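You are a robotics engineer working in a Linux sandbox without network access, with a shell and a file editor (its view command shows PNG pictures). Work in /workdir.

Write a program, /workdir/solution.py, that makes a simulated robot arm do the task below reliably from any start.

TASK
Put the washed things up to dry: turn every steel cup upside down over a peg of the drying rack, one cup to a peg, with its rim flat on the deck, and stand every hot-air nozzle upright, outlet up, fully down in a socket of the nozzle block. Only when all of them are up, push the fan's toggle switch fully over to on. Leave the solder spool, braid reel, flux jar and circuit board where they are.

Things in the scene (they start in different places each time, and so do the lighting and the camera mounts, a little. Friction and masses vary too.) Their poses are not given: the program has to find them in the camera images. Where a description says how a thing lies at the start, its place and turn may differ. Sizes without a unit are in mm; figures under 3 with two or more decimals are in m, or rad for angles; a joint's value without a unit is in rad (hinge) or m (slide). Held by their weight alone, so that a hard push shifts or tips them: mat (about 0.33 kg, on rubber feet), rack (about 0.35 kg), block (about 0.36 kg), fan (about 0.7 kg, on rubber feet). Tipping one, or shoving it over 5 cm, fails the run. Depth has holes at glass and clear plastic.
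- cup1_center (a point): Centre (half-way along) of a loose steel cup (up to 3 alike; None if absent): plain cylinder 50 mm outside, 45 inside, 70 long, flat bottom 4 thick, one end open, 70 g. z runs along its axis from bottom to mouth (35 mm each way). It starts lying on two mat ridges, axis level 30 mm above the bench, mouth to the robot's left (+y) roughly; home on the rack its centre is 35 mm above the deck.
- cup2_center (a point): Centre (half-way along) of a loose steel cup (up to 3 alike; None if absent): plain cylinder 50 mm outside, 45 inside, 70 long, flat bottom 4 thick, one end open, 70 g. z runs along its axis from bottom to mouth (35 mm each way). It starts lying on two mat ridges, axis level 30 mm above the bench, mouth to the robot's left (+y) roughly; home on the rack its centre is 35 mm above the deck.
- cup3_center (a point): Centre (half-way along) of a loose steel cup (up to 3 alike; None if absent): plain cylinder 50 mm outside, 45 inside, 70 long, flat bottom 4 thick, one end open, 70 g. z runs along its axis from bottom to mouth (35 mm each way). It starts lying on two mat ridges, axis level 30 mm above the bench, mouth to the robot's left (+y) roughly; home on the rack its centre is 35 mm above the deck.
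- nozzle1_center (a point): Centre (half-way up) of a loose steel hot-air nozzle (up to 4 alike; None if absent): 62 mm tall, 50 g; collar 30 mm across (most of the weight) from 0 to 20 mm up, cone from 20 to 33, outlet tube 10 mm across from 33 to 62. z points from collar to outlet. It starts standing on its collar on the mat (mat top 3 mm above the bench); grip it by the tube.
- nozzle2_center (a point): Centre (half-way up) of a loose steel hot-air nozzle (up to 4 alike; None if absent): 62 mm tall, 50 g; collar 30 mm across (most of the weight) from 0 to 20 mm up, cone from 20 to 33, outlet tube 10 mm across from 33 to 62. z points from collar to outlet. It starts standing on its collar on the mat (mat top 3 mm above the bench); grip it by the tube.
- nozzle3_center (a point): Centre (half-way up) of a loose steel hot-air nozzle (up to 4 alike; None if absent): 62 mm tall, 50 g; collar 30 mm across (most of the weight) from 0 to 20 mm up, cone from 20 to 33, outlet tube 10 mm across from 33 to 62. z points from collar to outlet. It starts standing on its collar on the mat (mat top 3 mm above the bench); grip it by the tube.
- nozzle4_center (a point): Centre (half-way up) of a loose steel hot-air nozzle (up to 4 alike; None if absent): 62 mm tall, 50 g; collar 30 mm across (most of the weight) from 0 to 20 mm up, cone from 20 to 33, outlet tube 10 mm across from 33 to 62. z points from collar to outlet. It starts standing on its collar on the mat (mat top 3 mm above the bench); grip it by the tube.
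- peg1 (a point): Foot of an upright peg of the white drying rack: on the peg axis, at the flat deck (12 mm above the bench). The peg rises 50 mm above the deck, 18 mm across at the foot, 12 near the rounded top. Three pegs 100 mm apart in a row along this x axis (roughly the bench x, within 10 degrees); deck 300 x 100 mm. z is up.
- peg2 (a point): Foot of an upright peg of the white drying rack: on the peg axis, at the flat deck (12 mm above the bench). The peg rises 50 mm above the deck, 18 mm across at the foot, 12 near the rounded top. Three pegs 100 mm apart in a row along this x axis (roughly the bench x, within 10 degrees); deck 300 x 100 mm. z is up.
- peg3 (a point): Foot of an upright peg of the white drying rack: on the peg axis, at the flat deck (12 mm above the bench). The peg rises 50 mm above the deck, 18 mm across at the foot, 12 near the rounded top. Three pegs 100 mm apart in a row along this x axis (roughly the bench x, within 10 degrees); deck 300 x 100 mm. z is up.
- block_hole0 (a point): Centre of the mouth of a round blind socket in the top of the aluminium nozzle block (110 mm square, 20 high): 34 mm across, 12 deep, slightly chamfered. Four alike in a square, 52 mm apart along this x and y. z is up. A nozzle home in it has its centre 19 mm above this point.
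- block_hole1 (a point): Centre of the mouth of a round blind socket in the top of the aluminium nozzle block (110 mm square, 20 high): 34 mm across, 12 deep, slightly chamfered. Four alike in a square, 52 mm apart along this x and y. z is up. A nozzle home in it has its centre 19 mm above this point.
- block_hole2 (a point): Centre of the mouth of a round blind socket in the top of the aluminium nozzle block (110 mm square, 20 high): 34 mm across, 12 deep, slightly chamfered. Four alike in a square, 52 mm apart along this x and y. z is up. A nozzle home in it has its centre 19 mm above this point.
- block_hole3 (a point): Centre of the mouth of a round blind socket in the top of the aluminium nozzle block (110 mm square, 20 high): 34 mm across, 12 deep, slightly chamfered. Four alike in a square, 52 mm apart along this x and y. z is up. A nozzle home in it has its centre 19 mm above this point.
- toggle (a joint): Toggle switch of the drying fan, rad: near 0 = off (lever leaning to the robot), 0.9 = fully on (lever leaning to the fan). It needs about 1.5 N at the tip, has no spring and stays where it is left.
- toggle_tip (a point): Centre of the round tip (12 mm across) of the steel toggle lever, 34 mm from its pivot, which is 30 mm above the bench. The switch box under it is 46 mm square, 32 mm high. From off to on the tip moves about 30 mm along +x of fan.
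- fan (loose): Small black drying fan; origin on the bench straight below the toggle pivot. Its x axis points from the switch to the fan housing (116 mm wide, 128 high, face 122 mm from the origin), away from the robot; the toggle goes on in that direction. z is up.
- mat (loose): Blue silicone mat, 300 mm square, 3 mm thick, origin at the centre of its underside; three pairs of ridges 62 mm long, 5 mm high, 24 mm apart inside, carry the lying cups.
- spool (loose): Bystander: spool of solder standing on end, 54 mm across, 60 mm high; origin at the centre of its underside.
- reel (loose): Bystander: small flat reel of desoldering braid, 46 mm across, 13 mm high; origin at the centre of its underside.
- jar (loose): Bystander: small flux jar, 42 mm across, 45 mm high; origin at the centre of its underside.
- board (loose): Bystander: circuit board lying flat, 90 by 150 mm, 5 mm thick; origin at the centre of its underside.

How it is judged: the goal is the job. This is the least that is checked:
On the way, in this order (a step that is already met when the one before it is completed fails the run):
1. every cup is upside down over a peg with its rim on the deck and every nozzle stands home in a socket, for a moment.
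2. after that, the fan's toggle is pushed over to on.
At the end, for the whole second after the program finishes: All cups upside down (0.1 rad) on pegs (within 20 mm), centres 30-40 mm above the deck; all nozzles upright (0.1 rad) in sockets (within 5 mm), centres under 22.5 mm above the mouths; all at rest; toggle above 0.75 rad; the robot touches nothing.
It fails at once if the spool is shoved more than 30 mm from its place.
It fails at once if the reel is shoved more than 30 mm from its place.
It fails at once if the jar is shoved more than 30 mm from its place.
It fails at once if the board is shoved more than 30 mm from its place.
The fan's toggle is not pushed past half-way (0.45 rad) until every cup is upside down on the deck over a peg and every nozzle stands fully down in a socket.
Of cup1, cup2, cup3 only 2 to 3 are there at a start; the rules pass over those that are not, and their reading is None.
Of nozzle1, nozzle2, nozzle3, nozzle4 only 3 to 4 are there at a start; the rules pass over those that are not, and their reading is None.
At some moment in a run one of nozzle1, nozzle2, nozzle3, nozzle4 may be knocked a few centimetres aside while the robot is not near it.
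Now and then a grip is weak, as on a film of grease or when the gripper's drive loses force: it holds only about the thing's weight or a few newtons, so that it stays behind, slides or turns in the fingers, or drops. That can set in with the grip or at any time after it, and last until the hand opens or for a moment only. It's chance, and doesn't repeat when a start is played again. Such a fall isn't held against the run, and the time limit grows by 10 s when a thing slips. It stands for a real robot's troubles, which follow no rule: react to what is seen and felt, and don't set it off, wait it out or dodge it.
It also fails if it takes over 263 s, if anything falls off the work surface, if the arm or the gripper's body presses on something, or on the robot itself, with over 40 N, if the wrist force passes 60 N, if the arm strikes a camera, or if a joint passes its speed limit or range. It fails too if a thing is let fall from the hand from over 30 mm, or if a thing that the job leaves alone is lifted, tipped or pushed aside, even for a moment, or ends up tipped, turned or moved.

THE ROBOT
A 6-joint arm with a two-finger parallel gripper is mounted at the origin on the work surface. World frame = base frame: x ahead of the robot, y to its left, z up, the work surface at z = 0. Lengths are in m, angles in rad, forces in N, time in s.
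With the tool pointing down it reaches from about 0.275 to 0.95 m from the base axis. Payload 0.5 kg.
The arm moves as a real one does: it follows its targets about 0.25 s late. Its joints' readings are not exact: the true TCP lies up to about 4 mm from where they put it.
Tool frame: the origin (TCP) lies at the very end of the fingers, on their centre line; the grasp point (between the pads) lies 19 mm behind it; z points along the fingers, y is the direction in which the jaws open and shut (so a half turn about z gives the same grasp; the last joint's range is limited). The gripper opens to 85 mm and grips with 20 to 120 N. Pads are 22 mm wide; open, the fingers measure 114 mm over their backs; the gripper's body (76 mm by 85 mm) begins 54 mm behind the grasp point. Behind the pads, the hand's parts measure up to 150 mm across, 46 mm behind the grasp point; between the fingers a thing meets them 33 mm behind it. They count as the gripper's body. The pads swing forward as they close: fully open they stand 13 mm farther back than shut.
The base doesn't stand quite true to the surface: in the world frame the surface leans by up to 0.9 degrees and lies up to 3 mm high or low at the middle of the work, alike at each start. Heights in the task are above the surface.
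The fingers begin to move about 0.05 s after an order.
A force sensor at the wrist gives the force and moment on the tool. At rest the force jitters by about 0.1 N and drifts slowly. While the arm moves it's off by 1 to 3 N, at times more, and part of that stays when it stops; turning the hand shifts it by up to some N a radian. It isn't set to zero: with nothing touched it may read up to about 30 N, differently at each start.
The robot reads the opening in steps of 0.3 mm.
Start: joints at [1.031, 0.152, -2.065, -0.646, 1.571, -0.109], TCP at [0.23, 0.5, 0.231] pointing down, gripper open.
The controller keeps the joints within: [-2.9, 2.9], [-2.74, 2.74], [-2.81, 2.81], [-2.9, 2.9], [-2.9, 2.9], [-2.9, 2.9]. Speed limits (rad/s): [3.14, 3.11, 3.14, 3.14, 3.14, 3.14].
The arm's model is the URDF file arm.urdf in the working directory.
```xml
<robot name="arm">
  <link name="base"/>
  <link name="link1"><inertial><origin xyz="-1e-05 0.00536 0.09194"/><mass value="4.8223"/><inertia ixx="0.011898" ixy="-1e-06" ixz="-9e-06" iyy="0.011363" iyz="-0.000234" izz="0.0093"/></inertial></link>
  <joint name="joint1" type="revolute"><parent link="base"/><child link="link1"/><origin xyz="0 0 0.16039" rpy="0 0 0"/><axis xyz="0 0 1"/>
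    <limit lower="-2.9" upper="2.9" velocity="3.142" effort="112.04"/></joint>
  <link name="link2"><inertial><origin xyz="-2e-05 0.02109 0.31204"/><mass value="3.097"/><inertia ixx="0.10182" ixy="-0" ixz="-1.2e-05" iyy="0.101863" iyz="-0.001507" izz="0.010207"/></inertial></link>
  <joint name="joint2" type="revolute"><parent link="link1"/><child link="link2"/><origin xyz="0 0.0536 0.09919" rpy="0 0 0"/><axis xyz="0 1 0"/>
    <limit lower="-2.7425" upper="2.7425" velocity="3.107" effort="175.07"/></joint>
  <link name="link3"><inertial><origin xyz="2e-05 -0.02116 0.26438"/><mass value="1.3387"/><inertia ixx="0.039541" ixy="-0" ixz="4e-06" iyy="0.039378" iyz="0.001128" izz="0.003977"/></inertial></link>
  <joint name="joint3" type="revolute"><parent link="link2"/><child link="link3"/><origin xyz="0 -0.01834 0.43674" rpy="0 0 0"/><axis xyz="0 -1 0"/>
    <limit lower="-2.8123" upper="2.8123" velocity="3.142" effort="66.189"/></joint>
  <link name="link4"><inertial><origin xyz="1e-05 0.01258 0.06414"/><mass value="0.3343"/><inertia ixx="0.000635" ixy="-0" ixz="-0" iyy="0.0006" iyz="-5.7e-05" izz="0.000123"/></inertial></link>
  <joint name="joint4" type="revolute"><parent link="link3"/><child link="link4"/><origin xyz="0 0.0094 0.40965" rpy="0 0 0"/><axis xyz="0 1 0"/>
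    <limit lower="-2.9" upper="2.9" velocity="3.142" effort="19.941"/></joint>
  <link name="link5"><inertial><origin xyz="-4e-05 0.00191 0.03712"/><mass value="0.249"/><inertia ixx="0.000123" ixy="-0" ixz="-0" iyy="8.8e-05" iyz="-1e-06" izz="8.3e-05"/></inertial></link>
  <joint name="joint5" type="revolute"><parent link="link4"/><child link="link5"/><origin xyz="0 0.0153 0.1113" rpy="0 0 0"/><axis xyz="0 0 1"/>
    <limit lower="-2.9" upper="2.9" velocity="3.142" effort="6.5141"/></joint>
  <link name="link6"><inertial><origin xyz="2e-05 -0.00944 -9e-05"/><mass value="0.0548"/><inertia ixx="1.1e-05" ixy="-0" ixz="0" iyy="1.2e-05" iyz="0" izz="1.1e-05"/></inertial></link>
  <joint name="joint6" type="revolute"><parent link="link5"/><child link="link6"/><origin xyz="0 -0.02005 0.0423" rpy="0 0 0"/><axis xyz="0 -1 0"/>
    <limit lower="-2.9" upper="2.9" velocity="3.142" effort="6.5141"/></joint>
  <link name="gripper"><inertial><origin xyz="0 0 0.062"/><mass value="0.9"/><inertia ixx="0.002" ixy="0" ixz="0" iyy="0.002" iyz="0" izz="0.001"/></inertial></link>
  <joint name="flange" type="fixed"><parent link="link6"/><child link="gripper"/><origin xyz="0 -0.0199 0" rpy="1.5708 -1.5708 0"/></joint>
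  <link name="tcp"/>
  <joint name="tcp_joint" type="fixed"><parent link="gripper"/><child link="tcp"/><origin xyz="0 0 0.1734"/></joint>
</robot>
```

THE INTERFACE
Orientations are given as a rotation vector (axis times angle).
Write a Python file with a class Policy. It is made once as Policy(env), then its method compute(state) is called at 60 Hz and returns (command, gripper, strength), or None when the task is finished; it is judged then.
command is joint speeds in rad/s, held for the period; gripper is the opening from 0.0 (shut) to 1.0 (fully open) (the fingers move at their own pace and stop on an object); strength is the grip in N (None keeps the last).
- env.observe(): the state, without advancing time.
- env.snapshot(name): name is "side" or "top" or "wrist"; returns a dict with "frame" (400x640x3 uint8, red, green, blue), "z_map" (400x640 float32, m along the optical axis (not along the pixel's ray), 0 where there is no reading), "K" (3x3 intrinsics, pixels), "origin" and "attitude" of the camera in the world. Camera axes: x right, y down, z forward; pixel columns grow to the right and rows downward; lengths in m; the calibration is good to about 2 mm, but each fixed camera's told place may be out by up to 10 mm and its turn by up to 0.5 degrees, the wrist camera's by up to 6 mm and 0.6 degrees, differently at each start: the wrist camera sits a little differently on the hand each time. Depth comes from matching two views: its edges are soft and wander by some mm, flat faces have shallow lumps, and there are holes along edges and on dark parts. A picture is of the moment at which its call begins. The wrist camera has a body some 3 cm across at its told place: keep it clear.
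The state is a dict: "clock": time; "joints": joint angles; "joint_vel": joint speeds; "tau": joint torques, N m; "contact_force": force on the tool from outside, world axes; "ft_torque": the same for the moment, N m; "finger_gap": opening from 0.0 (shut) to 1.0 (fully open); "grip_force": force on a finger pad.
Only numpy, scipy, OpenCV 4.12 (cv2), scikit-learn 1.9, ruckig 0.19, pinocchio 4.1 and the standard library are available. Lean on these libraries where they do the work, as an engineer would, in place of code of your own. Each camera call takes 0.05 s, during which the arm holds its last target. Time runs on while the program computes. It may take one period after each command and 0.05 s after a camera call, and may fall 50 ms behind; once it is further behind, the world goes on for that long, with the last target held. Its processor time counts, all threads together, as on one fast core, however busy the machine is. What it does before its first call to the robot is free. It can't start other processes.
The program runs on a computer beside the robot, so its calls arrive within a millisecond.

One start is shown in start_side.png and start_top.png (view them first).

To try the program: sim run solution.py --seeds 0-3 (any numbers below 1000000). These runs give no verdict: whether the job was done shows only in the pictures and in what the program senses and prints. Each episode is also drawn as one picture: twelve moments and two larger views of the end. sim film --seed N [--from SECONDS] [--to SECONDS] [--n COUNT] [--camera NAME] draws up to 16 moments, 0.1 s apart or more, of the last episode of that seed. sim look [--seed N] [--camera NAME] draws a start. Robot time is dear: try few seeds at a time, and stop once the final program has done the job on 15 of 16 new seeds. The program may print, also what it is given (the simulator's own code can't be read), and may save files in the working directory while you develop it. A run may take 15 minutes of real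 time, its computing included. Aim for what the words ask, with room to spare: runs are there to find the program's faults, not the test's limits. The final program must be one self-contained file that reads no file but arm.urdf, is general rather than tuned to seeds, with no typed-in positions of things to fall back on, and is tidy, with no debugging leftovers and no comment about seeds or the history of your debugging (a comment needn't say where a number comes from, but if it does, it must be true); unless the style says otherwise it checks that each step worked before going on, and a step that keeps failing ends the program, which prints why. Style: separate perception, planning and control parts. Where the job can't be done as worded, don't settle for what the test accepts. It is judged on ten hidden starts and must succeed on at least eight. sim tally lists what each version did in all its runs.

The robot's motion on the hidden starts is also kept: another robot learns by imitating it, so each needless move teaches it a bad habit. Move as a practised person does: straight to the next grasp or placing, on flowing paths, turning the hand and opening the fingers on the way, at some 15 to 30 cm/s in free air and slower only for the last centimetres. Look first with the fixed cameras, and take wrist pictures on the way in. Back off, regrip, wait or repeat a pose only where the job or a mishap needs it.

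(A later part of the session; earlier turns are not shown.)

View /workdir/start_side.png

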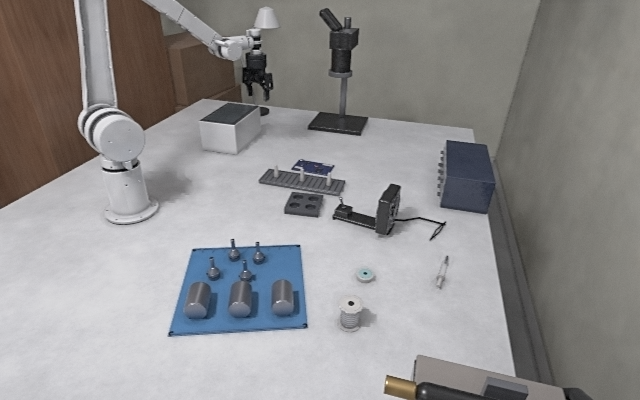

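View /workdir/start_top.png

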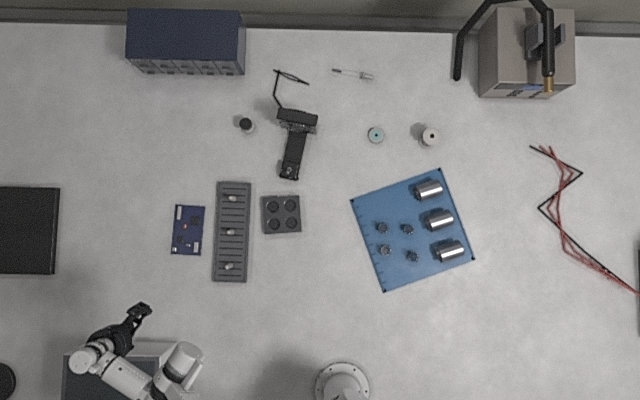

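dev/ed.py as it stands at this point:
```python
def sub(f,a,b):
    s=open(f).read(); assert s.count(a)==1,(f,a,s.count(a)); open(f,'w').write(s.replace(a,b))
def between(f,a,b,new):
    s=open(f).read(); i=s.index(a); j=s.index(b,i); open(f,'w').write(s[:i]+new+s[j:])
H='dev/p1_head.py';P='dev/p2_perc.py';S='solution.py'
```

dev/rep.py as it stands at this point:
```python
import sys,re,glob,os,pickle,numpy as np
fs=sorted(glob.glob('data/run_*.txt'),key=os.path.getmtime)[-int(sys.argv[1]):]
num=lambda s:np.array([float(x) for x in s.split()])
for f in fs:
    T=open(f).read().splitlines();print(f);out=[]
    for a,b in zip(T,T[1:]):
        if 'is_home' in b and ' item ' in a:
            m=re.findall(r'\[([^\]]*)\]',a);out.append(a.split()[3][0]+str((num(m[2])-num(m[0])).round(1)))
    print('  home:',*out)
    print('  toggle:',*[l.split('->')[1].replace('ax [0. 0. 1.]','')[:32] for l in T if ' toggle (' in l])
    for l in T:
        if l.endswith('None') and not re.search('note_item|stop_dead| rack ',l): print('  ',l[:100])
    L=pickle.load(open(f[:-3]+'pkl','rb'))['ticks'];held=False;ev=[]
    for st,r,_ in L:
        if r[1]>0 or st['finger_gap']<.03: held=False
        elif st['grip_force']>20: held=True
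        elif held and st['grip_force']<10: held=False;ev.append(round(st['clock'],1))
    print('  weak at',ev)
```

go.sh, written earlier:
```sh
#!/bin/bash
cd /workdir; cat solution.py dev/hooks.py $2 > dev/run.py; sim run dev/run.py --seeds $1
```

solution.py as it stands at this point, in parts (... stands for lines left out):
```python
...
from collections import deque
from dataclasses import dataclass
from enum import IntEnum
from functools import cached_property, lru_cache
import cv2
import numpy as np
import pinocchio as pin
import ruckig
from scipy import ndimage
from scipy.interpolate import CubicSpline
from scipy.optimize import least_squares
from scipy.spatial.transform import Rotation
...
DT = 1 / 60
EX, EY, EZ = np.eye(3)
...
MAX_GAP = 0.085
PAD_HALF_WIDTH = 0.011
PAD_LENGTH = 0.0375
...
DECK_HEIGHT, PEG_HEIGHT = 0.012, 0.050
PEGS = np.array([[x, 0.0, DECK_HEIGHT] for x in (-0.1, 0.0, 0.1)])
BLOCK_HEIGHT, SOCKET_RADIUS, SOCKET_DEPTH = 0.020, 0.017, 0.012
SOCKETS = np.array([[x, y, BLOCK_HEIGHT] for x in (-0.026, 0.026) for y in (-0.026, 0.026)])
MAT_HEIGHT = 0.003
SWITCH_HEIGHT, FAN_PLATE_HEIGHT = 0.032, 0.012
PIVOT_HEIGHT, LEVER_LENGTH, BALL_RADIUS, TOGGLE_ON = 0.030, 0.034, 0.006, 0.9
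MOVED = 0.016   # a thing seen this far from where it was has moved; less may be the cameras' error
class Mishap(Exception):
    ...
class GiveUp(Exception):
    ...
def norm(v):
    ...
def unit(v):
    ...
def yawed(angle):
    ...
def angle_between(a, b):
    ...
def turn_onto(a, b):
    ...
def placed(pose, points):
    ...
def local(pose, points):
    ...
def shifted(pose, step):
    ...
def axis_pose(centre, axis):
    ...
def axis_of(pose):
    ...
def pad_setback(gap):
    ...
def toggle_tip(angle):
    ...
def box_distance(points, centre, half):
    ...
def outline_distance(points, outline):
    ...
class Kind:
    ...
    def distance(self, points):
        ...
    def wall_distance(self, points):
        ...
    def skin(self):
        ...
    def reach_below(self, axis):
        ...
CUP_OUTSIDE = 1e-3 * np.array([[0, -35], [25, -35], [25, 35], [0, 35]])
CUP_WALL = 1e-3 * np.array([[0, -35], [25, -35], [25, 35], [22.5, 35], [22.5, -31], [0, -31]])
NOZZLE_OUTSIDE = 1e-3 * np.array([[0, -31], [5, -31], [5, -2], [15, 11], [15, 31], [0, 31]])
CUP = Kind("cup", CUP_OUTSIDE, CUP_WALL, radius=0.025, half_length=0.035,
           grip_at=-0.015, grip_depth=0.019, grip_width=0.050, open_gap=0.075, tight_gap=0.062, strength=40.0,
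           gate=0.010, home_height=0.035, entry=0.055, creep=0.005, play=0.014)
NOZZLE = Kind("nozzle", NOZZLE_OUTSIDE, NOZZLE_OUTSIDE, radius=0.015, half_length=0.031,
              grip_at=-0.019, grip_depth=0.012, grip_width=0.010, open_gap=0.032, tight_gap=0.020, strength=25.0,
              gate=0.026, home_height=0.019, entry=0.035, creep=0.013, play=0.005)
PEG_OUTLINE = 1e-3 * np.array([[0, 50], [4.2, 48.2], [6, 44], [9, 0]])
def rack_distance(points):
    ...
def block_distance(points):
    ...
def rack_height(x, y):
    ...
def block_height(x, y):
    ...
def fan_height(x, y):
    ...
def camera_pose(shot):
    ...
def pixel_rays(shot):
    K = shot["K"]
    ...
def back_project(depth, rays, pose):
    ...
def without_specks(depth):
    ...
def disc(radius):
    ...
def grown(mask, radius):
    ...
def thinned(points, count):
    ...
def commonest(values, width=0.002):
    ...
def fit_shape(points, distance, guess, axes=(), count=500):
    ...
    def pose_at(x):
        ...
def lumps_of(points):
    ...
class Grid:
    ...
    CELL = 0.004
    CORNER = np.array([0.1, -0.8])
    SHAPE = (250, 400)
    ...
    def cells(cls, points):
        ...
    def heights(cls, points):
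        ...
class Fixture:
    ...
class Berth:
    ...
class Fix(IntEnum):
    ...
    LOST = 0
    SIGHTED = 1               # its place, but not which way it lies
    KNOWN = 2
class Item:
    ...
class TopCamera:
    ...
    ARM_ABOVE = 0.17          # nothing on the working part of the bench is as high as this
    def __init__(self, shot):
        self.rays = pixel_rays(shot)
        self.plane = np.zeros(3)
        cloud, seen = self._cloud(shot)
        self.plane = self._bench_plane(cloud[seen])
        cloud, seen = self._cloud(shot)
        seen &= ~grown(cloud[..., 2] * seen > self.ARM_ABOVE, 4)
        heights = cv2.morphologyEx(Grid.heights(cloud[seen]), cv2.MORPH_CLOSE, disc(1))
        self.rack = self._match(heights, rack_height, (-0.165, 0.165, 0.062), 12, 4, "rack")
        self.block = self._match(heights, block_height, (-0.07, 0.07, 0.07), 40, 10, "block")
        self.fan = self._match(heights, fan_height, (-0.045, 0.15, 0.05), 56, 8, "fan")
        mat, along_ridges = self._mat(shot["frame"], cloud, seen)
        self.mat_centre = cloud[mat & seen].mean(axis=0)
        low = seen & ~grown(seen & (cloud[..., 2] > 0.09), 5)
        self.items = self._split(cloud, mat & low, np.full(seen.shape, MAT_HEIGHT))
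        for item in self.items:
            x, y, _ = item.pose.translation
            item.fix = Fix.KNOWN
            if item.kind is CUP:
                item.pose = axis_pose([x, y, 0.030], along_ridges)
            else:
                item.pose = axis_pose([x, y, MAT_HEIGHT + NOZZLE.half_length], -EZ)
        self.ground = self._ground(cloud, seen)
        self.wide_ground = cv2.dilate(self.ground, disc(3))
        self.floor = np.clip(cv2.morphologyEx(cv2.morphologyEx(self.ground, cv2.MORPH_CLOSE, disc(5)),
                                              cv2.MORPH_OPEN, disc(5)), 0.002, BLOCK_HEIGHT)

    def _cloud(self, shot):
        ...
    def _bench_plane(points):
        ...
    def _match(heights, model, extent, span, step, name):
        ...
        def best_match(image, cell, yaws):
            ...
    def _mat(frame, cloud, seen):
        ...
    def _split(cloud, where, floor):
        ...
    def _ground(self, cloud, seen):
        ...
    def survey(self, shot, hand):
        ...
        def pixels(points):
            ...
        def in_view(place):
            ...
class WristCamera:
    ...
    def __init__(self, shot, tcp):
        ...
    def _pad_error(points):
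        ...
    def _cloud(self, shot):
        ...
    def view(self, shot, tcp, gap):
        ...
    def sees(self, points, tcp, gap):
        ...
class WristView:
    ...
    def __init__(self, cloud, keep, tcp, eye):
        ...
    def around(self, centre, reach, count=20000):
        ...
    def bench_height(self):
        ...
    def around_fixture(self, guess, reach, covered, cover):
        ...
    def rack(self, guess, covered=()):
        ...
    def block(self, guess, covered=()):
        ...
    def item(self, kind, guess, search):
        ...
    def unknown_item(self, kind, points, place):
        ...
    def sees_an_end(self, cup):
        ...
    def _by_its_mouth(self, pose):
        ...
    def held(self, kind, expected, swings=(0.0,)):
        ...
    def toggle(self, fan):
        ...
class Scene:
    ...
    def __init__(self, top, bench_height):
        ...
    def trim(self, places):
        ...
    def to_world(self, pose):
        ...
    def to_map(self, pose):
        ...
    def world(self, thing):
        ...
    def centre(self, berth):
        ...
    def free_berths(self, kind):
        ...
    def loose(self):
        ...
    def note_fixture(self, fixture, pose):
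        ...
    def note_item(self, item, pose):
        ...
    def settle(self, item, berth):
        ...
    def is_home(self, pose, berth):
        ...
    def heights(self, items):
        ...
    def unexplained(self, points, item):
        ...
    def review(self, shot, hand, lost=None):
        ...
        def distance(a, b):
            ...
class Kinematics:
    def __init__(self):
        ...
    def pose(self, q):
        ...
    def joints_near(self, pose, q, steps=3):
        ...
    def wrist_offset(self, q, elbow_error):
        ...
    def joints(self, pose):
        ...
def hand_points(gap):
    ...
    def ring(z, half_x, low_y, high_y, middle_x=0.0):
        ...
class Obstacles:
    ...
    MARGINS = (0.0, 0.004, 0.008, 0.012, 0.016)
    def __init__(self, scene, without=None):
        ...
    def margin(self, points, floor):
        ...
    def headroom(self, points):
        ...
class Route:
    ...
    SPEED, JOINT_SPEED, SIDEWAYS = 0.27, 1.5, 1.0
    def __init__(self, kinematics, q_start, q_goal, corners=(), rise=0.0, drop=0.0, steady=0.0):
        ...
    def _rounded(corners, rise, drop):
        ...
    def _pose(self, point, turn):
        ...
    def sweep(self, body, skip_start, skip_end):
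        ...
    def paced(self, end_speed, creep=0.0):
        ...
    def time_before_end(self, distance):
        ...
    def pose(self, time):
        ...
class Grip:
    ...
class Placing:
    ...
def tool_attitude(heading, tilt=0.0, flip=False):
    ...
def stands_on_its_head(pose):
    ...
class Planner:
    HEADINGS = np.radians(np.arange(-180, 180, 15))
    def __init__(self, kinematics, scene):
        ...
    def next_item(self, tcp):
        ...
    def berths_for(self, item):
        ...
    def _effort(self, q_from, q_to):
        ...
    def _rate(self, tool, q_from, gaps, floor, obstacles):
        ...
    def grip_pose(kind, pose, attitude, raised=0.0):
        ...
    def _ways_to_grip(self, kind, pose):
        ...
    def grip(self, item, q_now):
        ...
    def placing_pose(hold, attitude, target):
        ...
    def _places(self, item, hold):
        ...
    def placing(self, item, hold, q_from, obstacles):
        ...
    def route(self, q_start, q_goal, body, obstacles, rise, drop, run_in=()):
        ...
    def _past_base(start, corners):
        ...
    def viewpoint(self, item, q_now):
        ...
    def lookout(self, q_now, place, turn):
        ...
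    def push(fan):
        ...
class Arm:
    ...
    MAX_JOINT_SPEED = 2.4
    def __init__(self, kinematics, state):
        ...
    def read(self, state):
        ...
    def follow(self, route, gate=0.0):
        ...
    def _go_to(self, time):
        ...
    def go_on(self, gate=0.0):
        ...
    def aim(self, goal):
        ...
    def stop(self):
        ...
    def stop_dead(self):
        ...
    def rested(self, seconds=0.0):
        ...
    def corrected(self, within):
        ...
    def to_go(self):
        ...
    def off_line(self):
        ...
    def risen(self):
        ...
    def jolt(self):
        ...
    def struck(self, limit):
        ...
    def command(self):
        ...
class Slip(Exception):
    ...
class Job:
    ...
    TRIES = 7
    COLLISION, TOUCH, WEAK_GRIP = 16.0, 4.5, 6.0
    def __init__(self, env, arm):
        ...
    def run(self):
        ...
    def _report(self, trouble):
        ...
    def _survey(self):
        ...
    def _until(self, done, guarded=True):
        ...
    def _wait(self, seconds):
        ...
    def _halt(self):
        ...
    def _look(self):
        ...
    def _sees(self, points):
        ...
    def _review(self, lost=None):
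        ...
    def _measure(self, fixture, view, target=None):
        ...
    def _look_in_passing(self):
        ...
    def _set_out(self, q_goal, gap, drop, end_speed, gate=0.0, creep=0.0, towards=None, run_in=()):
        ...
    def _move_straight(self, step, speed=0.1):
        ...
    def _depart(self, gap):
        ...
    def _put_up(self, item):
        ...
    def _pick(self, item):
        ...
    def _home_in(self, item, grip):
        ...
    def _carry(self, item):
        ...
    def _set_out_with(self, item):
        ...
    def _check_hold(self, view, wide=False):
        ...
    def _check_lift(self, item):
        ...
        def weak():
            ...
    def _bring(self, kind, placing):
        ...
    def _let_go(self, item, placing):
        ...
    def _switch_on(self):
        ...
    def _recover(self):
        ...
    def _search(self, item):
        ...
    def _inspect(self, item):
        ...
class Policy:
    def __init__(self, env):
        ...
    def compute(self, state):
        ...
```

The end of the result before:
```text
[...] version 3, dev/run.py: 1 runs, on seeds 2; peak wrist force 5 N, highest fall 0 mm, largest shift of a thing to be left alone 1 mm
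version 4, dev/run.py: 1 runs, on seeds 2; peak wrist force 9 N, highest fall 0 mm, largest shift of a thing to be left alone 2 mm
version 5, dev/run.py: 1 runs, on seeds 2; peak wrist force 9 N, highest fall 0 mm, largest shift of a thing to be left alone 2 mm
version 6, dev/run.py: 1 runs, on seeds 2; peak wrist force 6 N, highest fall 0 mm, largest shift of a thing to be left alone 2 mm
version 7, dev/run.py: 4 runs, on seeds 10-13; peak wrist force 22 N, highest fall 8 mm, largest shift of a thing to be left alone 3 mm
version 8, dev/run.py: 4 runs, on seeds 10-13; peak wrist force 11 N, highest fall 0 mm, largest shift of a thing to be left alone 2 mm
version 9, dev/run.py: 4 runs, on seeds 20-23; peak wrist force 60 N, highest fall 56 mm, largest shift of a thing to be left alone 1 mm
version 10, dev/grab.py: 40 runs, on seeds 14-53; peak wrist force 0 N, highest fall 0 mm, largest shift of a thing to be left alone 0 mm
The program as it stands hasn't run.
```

```bash
cd /workdir && sed -n 1798,1811p solution.py; cat > /tmp/e.py <<'E'
import sys; sys.path.insert(0,'dev')
from ed import *
sub(S,'(-0.045, 0.15, 0.05), 56, 8, "fan")','(-0.045, 0.15, 0.05), 80, 8, "fan")')
sub(S,'(-0.165, 0.165, 0.062), 12, 4, "rack")','(-0.165, 0.165, 0.062), 16, 4, "rack")')
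E
python /tmp/e.py; cat dev/t3.py; python dev/t3.py | tail -60
```

```text
    def compute(self, state):
        if self.arm is None:
            self.arm = Arm(self.kinematics, state)
            self.steps = Job(self.env, self.arm).run()
        self.arm.read(state)
        try:
            next(self.steps)
        except StopIteration:
            print("Everything is up and the fan is on.")
            return None
        except GiveUp as reason:
            print(f"Stopping: {reason}")
            return None
        return self.arm.command()
exec(open('solution.py').read())
import pickle,glob,time,sys
np.set_printoptions(precision=3,suppress=True,linewidth=190)
K=Kinematics();ims=[];tm=0
for f in sorted(glob.glob('data/st/*.pkl')):
    d=pickle.load(open(f,'rb'));q=d['st']['joints'];top=TopCamera(d['top']);sc=Scene(top,0.);pl=Planner(K,sc)
    w=WristCamera(d['wrist'],K.pose(q))
    fo,iv=top.survey(d['top'],placed(K.pose(q),hand_points(.085)))
    out=[f[8:-4],str(((w.mount.translation-w.told_mount.translation)*1e3).round()),'extra',str(len(fo)-len(sc.items)),'fan',str(round(np.degrees(np.arctan2(*top.fan.rotation[1::-1,0]))))]
    im=d['top']['frame'][...,::-1].copy();C=camera_pose(d['top']);Km=d['top']['K']
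    def dr(P,c):
        P=P+np.outer(P[:,:2]@top.plane[:2]+top.plane[2],EZ);r=local(C,P)
        for u in r[:,:2]/r[:,2:]*Km[0,0]+Km[:2,2]: cv2.circle(im,(int(u[0]+.5),int(u[1]+.5)),1,c,-1)
    dr(placed(top.rack,PEGS),(0,0,255));dr(placed(top.block,SOCKETS),(0,0,255));dr(placed(top.fan,np.array([toggle_tip(0),[.122,0,.128]])),(0,0,255))
    for i in top.items: dr(placed(i.pose,np.array([[0,0,0],[0,0,.02]])),(0,255,0))
    ims.append(im[100:300,210:520])
    while sc.loose():
        it=pl.next_item(K.pose(q));t=time.time();g=pl.grip(it,q);tm=max(tm,time.time()-t);ob=Obstacles(sc,it)
        if g is None: out.append('NOGRIP');break
        r=pl.route(q,g.joints,hand_points(g.gap),ob,.03,.035).paced(.05)
        p=pl.placing(it,g.hold,g.joints,ob)
        r2=pl.route(g.joints,p.joints,np.vstack([hand_points(it.kind.grip_width),placed(g.hold,it.kind.skin[::3])]),ob,.02,it.kind.entry).paced(.03,it.kind.creep)
        m=ob.margin(placed(g.tool,hand_points(g.gap)),.003);a=axis_of(g.hold)
        out.append(f"{it.kind.name[0]}{np.degrees(np.arctan2(a[0],a[2])):.0f}/{g.gap*1e3:.0f}/m{m*1e3:.0f}"+('R' if g.raised else '')+(f'^{r2.points[:,2].max():.2f}' if r2.points[:,2].max()>.145 else ''))
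        sc.settle(it,p.berth);q=p.joints
    e,ri=pl.push(top.fan);qq=K.joints(e);ob=Obstacles(sc);r=pl.route(q,qq,hand_points(.032),ob,.025,.02,ri)
    out.append(f"T^{r.points[:,2].max():.2f} d{norm(placed(top.block,SOCKETS)[:,:2]-ri[0][:2]).min()*1e3:.0f}")
    print(*out)
print(tm)
cv2.imwrite('pics/a.png',np.vstack([np.hstack(ims[i:i+6]) for i in range(0,48,6)]))
4749_649 [-3. -1.  5.] extra 0 fan -11 c45/75/m12 c45/75/m12 c45/75/m16 n0/32/m16 n0/32/m16 n0/32/m16 n0/32/m16 T^0.10 d97
4799_594 [ 3. -1. -2.] extra 0 fan -32 c-45/75/m12 c-45/75/m12 c-45/75/m16 n0/32/m16 n0/32/m16 n0/32/m16 T^0.10 d99
4847_584 [3. 3. 2.] extra 0 fan -37 c45/75/m12 c53/75/m12 c45/75/m16 n0/32/m16 n0/32/m16 n0/32/m16 n0/32/m16 T^0.10 d113
4854_810 [4. 2. 1.] extra 0 fan -24 c45/75/m12 c61/75/m12 c45/75/m16 n0/32/m16 n0/32/m16 n0/32/m16 T^0.10 d106
4862_505 [3. 0. 4.] extra 0 fan -8 c61/75/m16 c45/75/m16 n0/32/m16 n0/32/m16 n0/32/m16 n0/32/m16 T^0.10 d111
4879_767 [-1.  5.  4.] extra 0 fan -27 c45/75/m12 c45/75/m16 n0/32/m16 n0/32/m16 n0/32/m16 T^0.10 d143
4882_863 [ 3. -2.  2.] extra 0 fan -32 c45/75/m12 c45/75/m12 c45/75/m16 n0/32/m16 n0/32/m16 n0/32/m16 T^0.10 d112
4887_688 [ 3. -0. -2.] extra 0 fan -24 c45/75/m12 c45/75/m16 n0/32/m16 n0/32/m16 n0/32/m16 T^0.10 d175
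4890_528 [ 4. -1. -2.] extra 0 fan -35 c45/75/m12 c45/75/m16 n0/32/m16 n0/32/m16 n0/32/m16 T^0.10 d124
4894_894 [1. 2. 1.] extra 0 fan -37 c61/75/m12 c45/75/m16 c45/75/m16 n0/32/m16 n0/32/m16 n0/32/m16 T^0.10 d214
4899_843 [ 2.  1. -3.] extra 0 fan -43 c45/75/m12 c45/75/m12 c45/75/m16 n0/32/m16 n0/32/m16 n0/32/m16 T^0.10 d134
4909_913 [-0. -4. -1.] extra 0 fan -13 c45/75/m12 c45/75/m12 n0/32/m16 n0/32/m16 n0/32/m16 T^0.10 d156
4915_503 [-3. -3.  2.] extra 0 fan -11 c45/75/m12 c45/75/m16 n0/32/m16 n0/32/m16 n0/32/m16 n0/32/m16 T^0.10 d85
4918_847 [-3. -5.  1.] extra 0 fan -24 c45/75/m16 c45/75/m12 c45/75/m16 n0/32/m16 n0/32/m16 n0/32/m16 n0/32/m16 T^0.10 d135
4925_757 [ 1.  3. -4.] extra 0 fan -8 c53/75/m16 c45/75/m16 n0/32/m16 n0/32/m16 n0/32/m16 n0/32/m16 T^0.10 d128
4942_789 [-2. -3.  0.] extra 0 fan -11 c45/75/m12 c45/75/m16R c45/75/m16 n0/32/m16 n0/32/m16 n0/32/m16 T^0.10 d43
4981_729 [-3.  0.  1.] extra 0 fan -32 c45/75/m16 c53/75/m12 c45/75/m16 n0/32/m16 n0/32/m16 n0/32/m16 T^0.10 d125
4983_958 [-4.  4. -1.] extra 0 fan -29 c69/75/m12 c45/75/m16 n0/32/m16 n0/32/m16 n0/32/m16 T^0.10 d63
4987_652 [-5.  3. -1.] extra 0 fan -11 c45/62/m12 c45/75/m12 c45/75/m16 n0/32/m16 n0/32/m16 n0/32/m16 n0/32/m16 T^0.10 d56
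5000_556 [ 3. -2.  5.] extra 0 fan 0 c45/75/m16 c45/75/m16 n0/32/m16 n0/32/m16 n0/32/m16 n0/32/m16 T^0.10 d140
5005_740 [ 2. -1.  5.] extra 0 fan 5 c45/75/m12 c69/75/m12R n0/32/m16 n0/32/m16 n0/32/m16 n0/32/m16 T^0.09 d54
5041_726 [-1. -0.  4.] extra 0 fan -59 c45/75/m16 c45/75/m16 n0/32/m16 n0/32/m16 n0/32/m16 n0/32/m16 T^0.10 d84
5049_610 [ 4. -2. -3.] extra 0 fan -16 c45/75/m12 c45/75/m16 n0/32/m16 n0/32/m16 n0/32/m16 n0/32/m16 T^0.10 d81
5053_509 [-0. -3.  1.] extra 0 fan -37 c53/75/m12 c45/75/m12 c45/75/m16 n0/32/m16 n0/32/m16 n0/32/m16 T^0.10 d213
5066_669 [-1.  0. -2.] extra 0 fan -43 c-45/75/m16 c-45/75/m16 n0/32/m16 n0/32/m16 n0/32/m16 n0/32/m16 T^0.10 d125
5077_847 [-0. -3. -2.] extra 0 fan -5 c45/75/m12 c45/75/m12 c45/75/m16 n0/32/m16 n0/32/m16 n0/32/m16 n0/32/m16 T^0.10 d150
5079_690 [-2.  2. -2.] extra 0 fan -21 c45/75/m12 c53/75/m12 c45/75/m16 n0/32/m16 n0/32/m16 n0/32/m16 n0/32/m16 T^0.10 d122
5083_694 [1. 3. 4.] extra 0 fan 8 c-45/75/m12 c-45/75/m16 c-45/75/m16 n0/32/m16 n0/32/m16 n0/32/m16 n0/32/m16 T^0.10 d111
5088_764 [ 3. -2.  2.] extra 0 fan -21 c53/62/m12 c45/75/m16 c-45/75/m16 n0/32/m16 n0/32/m16 n0/32/m16 T^0.09 d63
5089_686 [-5. -1. -0.] extra 0 fan -24 c45/75/m12 c45/75/m12 c45/75/m16 n0/32/m16 n0/32/m16 n0/32/m16 T^0.10 d122
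5099_898 [-2. -1.  2.] extra 0 fan -5 c45/62/m12 c61/75/m16 c45/75/m16 n0/32/m16 n0/32/m16 n0/32/m16 n0/32/m16 T^0.10 d125
5108_899 [-0. -1.  3.] extra 0 fan -35 c45/75/m12 c45/75/m16 n0/32/m16 n0/32/m16 n0/32/m16 n0/32/m16 T^0.10 d110
5112_860 [4. 0. 2.] extra 0 fan 8 c45/75/m12 c45/75/m16 n0/32/m16 n0/32/m16 n0/32/m16 n0/32/m16 T^0.10 d135
5118_598 [-4. -1.  2.] extra 0 fan -16 c45/75/m12 c45/75/m16 n0/32/m16 n0/32/m16 n0/32/m16 T^0.10 d126
5121_882 [-1.  1. -4.] extra 0 fan -5 c45/75/m16 c61/75/m16 n0/32/m16 n0/32/m16 n0/32/m16 n0/32/m16 T^0.10 d103
5134_664 [-2.  1. -4.] extra 0 fan -8 c45/75/m16 c45/75/m16 n0/32/m16 n0/32/m16 n0/32/m16 n0/32/m16 T^0.09 d63
5138_679 [2. 2. 1.] extra 0 fan -8 c45/75/m12 c45/75/m16 n0/32/m16 n0/32/m16 n0/32/m16 T^0.10 d178
5139_866 [-3.  0.  4.] extra 0 fan 5 c45/75/m12R c45/75/m16 n0/32/m16 n0/32/m16 n0/32/m16 n0/32/m16 T^0.10 d80
5158_564 [ 4. -1.  3.] extra 0 fan 8 c45/75/m12 c45/75/m16 n0/32/m16 n0/32/m16 n0/32/m16 T^0.10 d119
5215_777 [ 4. -0. -4.] extra 0 fan -29 c45/75/m16 c45/62/m12 c45/75/m16 n0/32/m16 n0/32/m16 n0/32/m16 T^0.10 d123
g0_1121 [ 5. -2. -1.] extra 0 fan -8 c53/75/m12 c45/75/m16 n0/32/m16 n0/32/m16 n0/32/m16 T^0.10 d115
g1_1123 [-0. -1.  3.] extra 0 fan -21 c61/75/m12 c45/75/m16 n0/32/m16 n0/32/m16 n0/32/m16 T^0.10 d102
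g2_1120 [3. 4. 1.] extra 0 fan -29 c53/75/m12 c45/75/m12 c69/75/m16 n0/32/m16 n0/32/m16 n0/32/m16 T^0.10 d143
g3_1118 [ 3. -3.  2.] extra 0 fan -37 c45/75/m16 c45/75/m12 n0/32/m16 n0/32/m16 n0/32/m16 n0/32/m16 T^0.10 d113
g4_1651 [-1. -1. -4.] extra 0 fan -19 c45/75/m12 c45/75/m16 n0/32/m16 n0/32/m16 n0/32/m16 T^0.10 d50
g5_1654 [-4. -2. -2.] extra 0 fan -21 c45/75/m12 c45/75/m16 n0/32/m16 n0/32/m16 n0/32/m16 n0/32/m16 T^0.10 d56
g6_1657 [ 0. -2.  5.] extra 0 fan -11 c45/75/m16 c45/75/m16 n0/32/m16 n0/32/m16 n0/32/m16 n0/32/m16 T^0.10 d178
g7_1660 [0. 1. 2.] extra 0 fan -24 c45/75/m12 c45/75/m16 n0/32/m16 n0/32/m16 n0/32/m16 n0/32/m16 T^0.10 d81
0.0563352108001709
```

```bash
cd /workdir && dev/go.sh 20-23; python dev/rep.py 4
```

```text
seed 20: ran (45.87 s, 0.4 s of it while the program computed)
  peaks (forces smoothed over 0.04 s; joint_speed as a share of its limit): {'wrist_N': 6.56, 'joint_speed': 0.38}
  printed:
    Everything is up and the fan is on.
    /workdir/data/run_5108_899.pkl at 44.2
seed 21: ran (56.93 s, 0.52 s of it while the program computed)
  peaks (forces smoothed over 0.04 s; joint_speed as a share of its limit): {'wrist_N': 6.32, 'joint_speed': 0.38}
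  printed:
    13.6 s: the grip on the cup does not hold
    42.5 s: the grip on the nozzle does not hold
    Everything is up and the fan is on.
    /workdir/data/run_5099_898.pkl at 55.1
seed 22: ran (47.47 s, 0.4 s of it while the program computed)
  peaks (forces smoothed over 0.04 s; joint_speed as a share of its limit): {'wrist_N': 7.64, 'joint_speed': 0.49}
  printed:
    32.6 s: the grip on the nozzle does not hold
    Everything is up and the fan is on.
    /workdir/data/run_4799_594.pkl at 45.8
seed 23: ran (42.89 s, 0.44 s of it while the program computed)
  peaks (forces smoothed over 0.04 s; joint_speed as a share of its limit): {'wrist_N': 7.16, 'joint_speed': 0.45}
  printed:
    29.6 s: the grip on the nozzle does not hold
    Everything is up and the fan is on.
    /workdir/data/run_5005_740.pkl at 41.1
seed 20 drawn, picture: /workdir/pics/film_69_20.png
seed 21 drawn, picture: /workdir/pics/film_69_21.png
seed 22 drawn, picture: /workdir/pics/film_69_22.png
seed 23 drawn, picture: /workdir/pics/film_69_23.png
4 run
data/run_5005_740.txt
  home: c[2.3 0.7 0.1] c[ 0.7  0.4 -1.5] n[-0.6  0.  -0.8] n[-0.1  0.4 -0.7] n[ 0.  -0.8 -0.6] n[-0.2 -0.7 -0.8]
  toggle:  [632.1 132.4  -1.1]  0.12546950  [634.2 134.3  -0.5]  0.89731541
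  weak at []
data/run_5108_899.txt
  home: c[-0.2  1.  -0.1] c[0.7 0.8 0. ] n[ 0.3  0.4 -1. ] n[ 0.4  0.6 -1. ] n[ 0.1  0.2 -1.1] n[ 0.4 -0.2 -0.7]
  toggle:  [655.9  11.4  -1.9]  0.06394514  [658.   10.1  -1.3]  0.88378730
  weak at []
data/run_4799_594.txt
  home: c[ 0.1  0.6 -0.4] c[-0.4  0.1  0.3] c[-0.5 -0.1  0.4] n[ 0.5 -0.5 -0.6] n[-0.1  0.1 -0.7] n[ 0.4 -0.7 -0.6]
  toggle:  [651.7 152.6  -0.8]  0.09181336  [654.  150.6  -0.8]  0.88777921
  weak at []
data/run_5099_898.txt
  home: c[0.2 2.5 0.1] c[ 0.6  0.7 -0.7] c[0.3 1.4 0. ] n[ 0.4 -1.2 -1. ] n[ 0.4 -0.1 -0.8] n[ 0.4  0.6 -0.8] n[ 0.2  1.1 -0.7]
  toggle:  [687.5  18.8  -1.6]  0.08603325  [690.4  19.9  -1.5]  0.88781792
  weak at []
```

View /workdir/pics/film_69_23.png

```bash
cd /workdir && grep -B6 -A10 '!!.*hold' data/run_5099_898.txt | cut -c1-200; cat dev/tk.py; python dev/tk.py 5099_898 12.4 15.6 6
```

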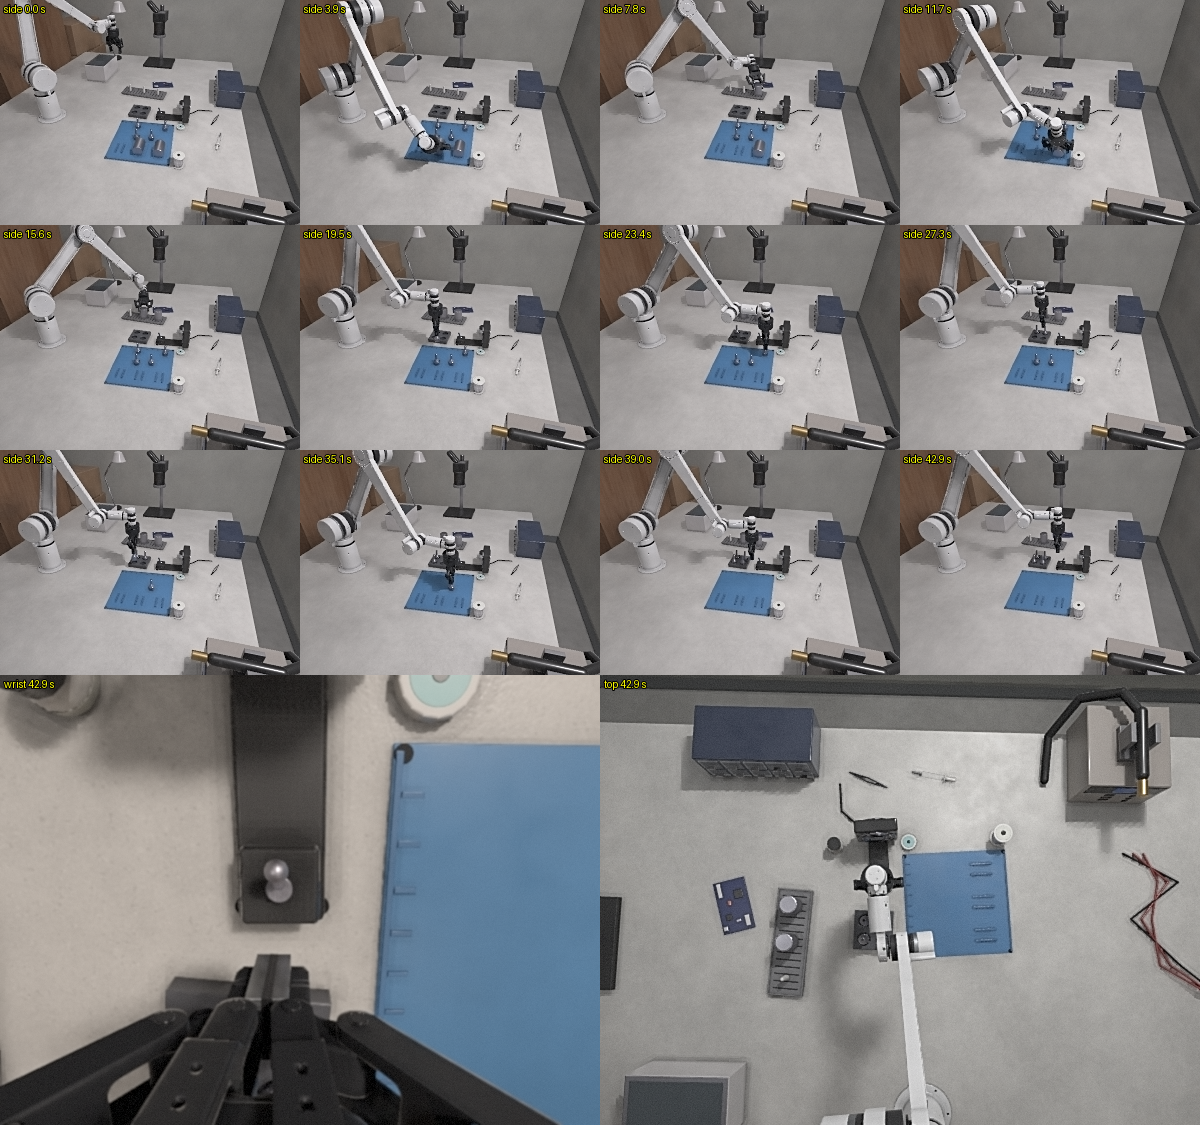

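```text
  9.43 is_home (0ms) [454.4 310.   48.9] ax [ 0.  0. -1.] -> True
 11.93 shot 8 wrist
 11.93 item (17ms) cup [ 526.  -328.8   30. ] ax [-0.106  0.994  0.   ] -> [ 527.  -323.5   28.8] ax [-0.106  0.994  0.   ]
 11.93 note_item (0ms) [ 527.  -323.5   28.8] ax [-0.106  0.994  0.   ] -> None
 12.89 route (7ms) 0.02 0.055 -> len 0.742 top 0.136
 13.18 stop_dead (0ms) -> None
 13.59 !! 13.6 s: the grip on the cup does not hold
 13.59 grip (22ms) -> q [-0.76  0.74 -1.74 -0.51  1.89 -2.5 ] gap 0.075 hold [ 13.1   0.  -11.7] ax [0.875 0.    0.484]
 13.59 route (0ms) 0.03262680670563203 0.035 -> len 0.001 top 0.013
 13.64 shot 9 wrist
 13.64 item (16ms) cup [ 527.  -323.4   28.7] ax [-0.106  0.994  0.   ] -> [ 526.1 -320.8   29. ] ax [-0.112  0.994  0.   ]
 13.64 note_item (0ms) [ 526.1 -320.8   29. ] ax [-0.112  0.994  0.   ] -> None
 13.96 route (12ms) 0.02 0.055 -> len 0.739 top 0.138
 14.38 shot 10 wrist
 14.38 held (20ms) [14.9 -0.4 -9. ] ax [ 0.875 -0.006  0.484] -> [15.3 -0.1 -8.5] ax [ 0.875 -0.006  0.484]
 16.68 shot 11 wrist
 16.68 held (24ms) [15.3 -0.1 -8.5] ax [ 0.875 -0.006  0.484] -> [15.2 -0.2 -8.7] ax [ 0.875 -0.006  0.484]
--
 40.33 shot 31 wrist
 40.33 item (16ms) nozzle [ 428.6 -201.1   32.8] ax [ 0.  0. -1.] -> [ 482.4 -223.3   32.9] ax [ 0.  0. -1.]
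 40.33 note_item (0ms) [ 482.4 -223.3   32.9] ax [ 0.  0. -1.] -> None
 40.89 note_item (0ms) [ 482.4 -223.3   32.9] ax [ 0.  0. -1.] -> None
 41.83 route (4ms) 0.02 0.035 -> len 0.386 top 0.110
 42.08 stop_dead (0ms) -> None
 42.48 !! 42.5 s: the grip on the nozzle does not hold
 42.48 grip (20ms) -> q [-0.55  0.54 -2.23 -1.2   1.57 -0.55] gap 0.032 hold [0. 0. 7.] ax [0. 0. 1.]
 42.48 route (0ms) 0.023130942440512073 0.035 -> len 0.001 top 0.041
 42.52 shot 32 wrist
 42.52 item (28ms) nozzle [ 482.2 -223.5   32.8] ax [ 0.  0. -1.] -> [ 482.4 -223.1   33.1] ax [ 0.  0. -1.]
 42.52 note_item (0ms) [ 482.4 -223.1   33.1] ax [ 0.  0. -1.] -> None
 42.83 route (4ms) 0.02 0.035 -> len 0.385 top 0.111
 43.26 shot 33 wrist
 43.26 held (24ms) [-0.9 -0.5  8.4] ax [-0.002 -0.001  1.   ] -> [-0.9 -0.1  8.6] ax [-0.002 -0.001  1.   ]
 44.39 shot 34 wrist
 44.39 held (24ms) [-0.9 -0.1  8.6] ax [-0.002 -0.001  1.   ] -> [-0.9 -0.2  8.7] ax [-0.002 -0.001  1.   ]
import sys,pickle,numpy as np,pinocchio as pin
np.set_printoptions(precision=1,suppress=True,linewidth=170,floatmode='fixed')
m=pin.buildModelFromUrdf('arm.urdf');dd=m.createData();fid=m.getFrameId('tcp')
def fk(q): pin.framesForwardKinematics(m,dd,q);return dd.oMf[fid].translation.copy()
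L=pickle.load(open(f'data/run_{sys.argv[1]}.pkl','rb'));a,b=map(float,sys.argv[2:4]);k=int(sys.argv[4]) if len(sys.argv)>4 else 2
for st,r,q in [t for t in L['ticks'] if a<=t[0]['clock']<=b][::k]:
    print(f"{st['clock']:.2f}",fk(st['joints'])*1e3,(fk(q)-fk(st['joints']))*1e3,'F',st['contact_force'],f"gap {st['finger_gap']*85:.1f}/{r[1]*85:.0f} g {st['grip_force']:.1f}")
12.41 [ 527.5 -330.9   19.4] [-1.5  3.1 -7.8] F [-2.4  3.2 -0.4] gap 75.0/75 g 0.0
12.51 [ 527.5 -330.8   16.2] [-1.4  3.1 -4.5] F [-2.8  3.2  0.1] gap 75.0/75 g 0.0
12.61 [ 527.5 -330.8   14.8] [-1.5  3.1 -3.2] F [-2.8  3.1  0.2] gap 75.0/75 g 0.0
12.71 [ 527.2 -330.6   14.0] [-0.6  2.3 -2.2] F [-3.0  3.5  0.0] gap 73.8/0 g 0.0
12.81 [ 526.7 -330.0   13.2] [ 0.5  1.2 -1.2] F [-3.1  3.5  0.2] gap 59.8/0 g 0.0
12.91 [ 527.2 -330.1   13.1] [-0.4  1.6 -1.2] F [-3.9  3.3  5.5] gap 48.8/0 g 46.8
13.01 [ 527.3 -330.2   13.1] [-0.5  1.7  3.9] F [-4.8  4.4  5.0] gap 48.8/0 g 46.7
13.11 [ 527.3 -330.1   13.1] [-0.4  1.7 20.9] F [-4.0  2.7  3.4] gap 48.8/0 g 46.4
13.21 [ 526.4 -328.9   14.0] [ 0.7 -0.9 -0.8] F [-3.0  2.6 -1.0] gap 49.8/62 g 6.3
13.31 [ 526.4 -328.2   22.0] [ 0.6 -1.6 -8.8] F [-2.3  2.4  1.8] gap 60.2/62 g 0.0
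13.41 [ 527.4 -329.1   22.4] [-0.3 -0.7 -9.2] F [-2.9  3.7  0.2] gap 62.1/62 g 0.0
13.51 [ 527.6 -329.2   18.9] [-0.5 -0.6 -5.7] F [-3.1  3.2 -0.4] gap 62.1/62 g 0.0
13.61 [ 527.2 -328.9   15.5] [ 0.2 -1.2 -2.2] F [-2.8  2.7  0.0] gap 62.1/75 g 0.0
13.76 [ 527.2 -328.9   13.9] [-0.7  0.5 -0.8] F [-2.5  3.0 -0.2] gap 74.7/0 g 0.0
13.86 [ 527.4 -329.1   13.7] [-2.1  3.8 -1.8] F [-2.7  3.0 -0.1] gap 62.1/0 g 0.0
13.96 [ 527.4 -329.4   13.8] [-2.2  4.3 -2.0] F [-4.7  2.0  5.5] gap 49.2/0 g 44.4
14.06 [ 527.4 -329.3   13.8] [-2.1  4.2  1.5] F [-4.3  2.1  6.1] gap 49.2/0 g 44.7
14.16 [ 527.4 -329.3   13.8] [-2.1  4.2 16.6] F [-4.1  2.1  6.3] gap 49.2/0 g 44.7
14.26 [ 526.6 -328.5   14.5] [-1.2  7.2 37.9] F [-2.8  3.3 -0.8] gap 49.2/0 g 44.1
14.36 [ 524.7 -325.7   22.9] [ 1.5 21.8 52.5] F [-3.1  3.1 -2.4] gap 49.2/0 g 44.1
14.51 [ 526.6 -318.7   52.0] [ 1.0 43.5 39.4] F [-2.3  3.7  0.5] gap 49.2/0 g 44.1
14.61 [ 527.9 -307.3   69.5] [ 1.0 57.8 29.7] F [-2.7  2.7 -1.1] gap 49.2/0 g 44.1
14.71 [ 528.9 -287.8   83.2] [ 1.2 64.9 20.9] F [-4.0  2.4 -0.4] gap 49.2/0 g 44.1
14.81 [ 530.2 -264.4   93.5] [ 1.1 68.3 13.6] F [-4.9  1.9 -0.8] gap 49.2/0 g 44.1
14.91 [ 531.6 -238.9  100.4] [ 1.0 69.7  8.8] F [-4.5  3.0  0.5] gap 49.2/0 g 44.1
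15.01 [ 532.9 -212.6  104.8] [ 1.0 70.2  6.6] F [-2.2  2.8 -0.1] gap 49.2/0 g 44.1
15.11 [ 532.9 -185.1  106.9] [ 2.3 69.7  6.6] F [-2.8  3.8 -0.4] gap 49.2/0 g 44.1
15.21 [ 532.0 -157.4  107.8] [ 4.5 68.8  7.9] F [-4.0  3.5 -0.7] gap 49.2/0 g 44.1
15.31 [ 532.8 -130.6  109.7] [ 4.9 68.9  8.1] F [-3.2  4.0 -1.8] gap 49.2/0 g 44.1
15.41 [ 534.3 -104.0  112.6] [ 4.7 69.2  7.3] F [-2.6  1.4 -1.2] gap 49.2/0 g 44.1
15.51 [535.9 -77.5 116.4] [ 4.3 69.6  5.6] F [-3.7  2.7 -0.5] gap 49.2/0 g 44.1
```

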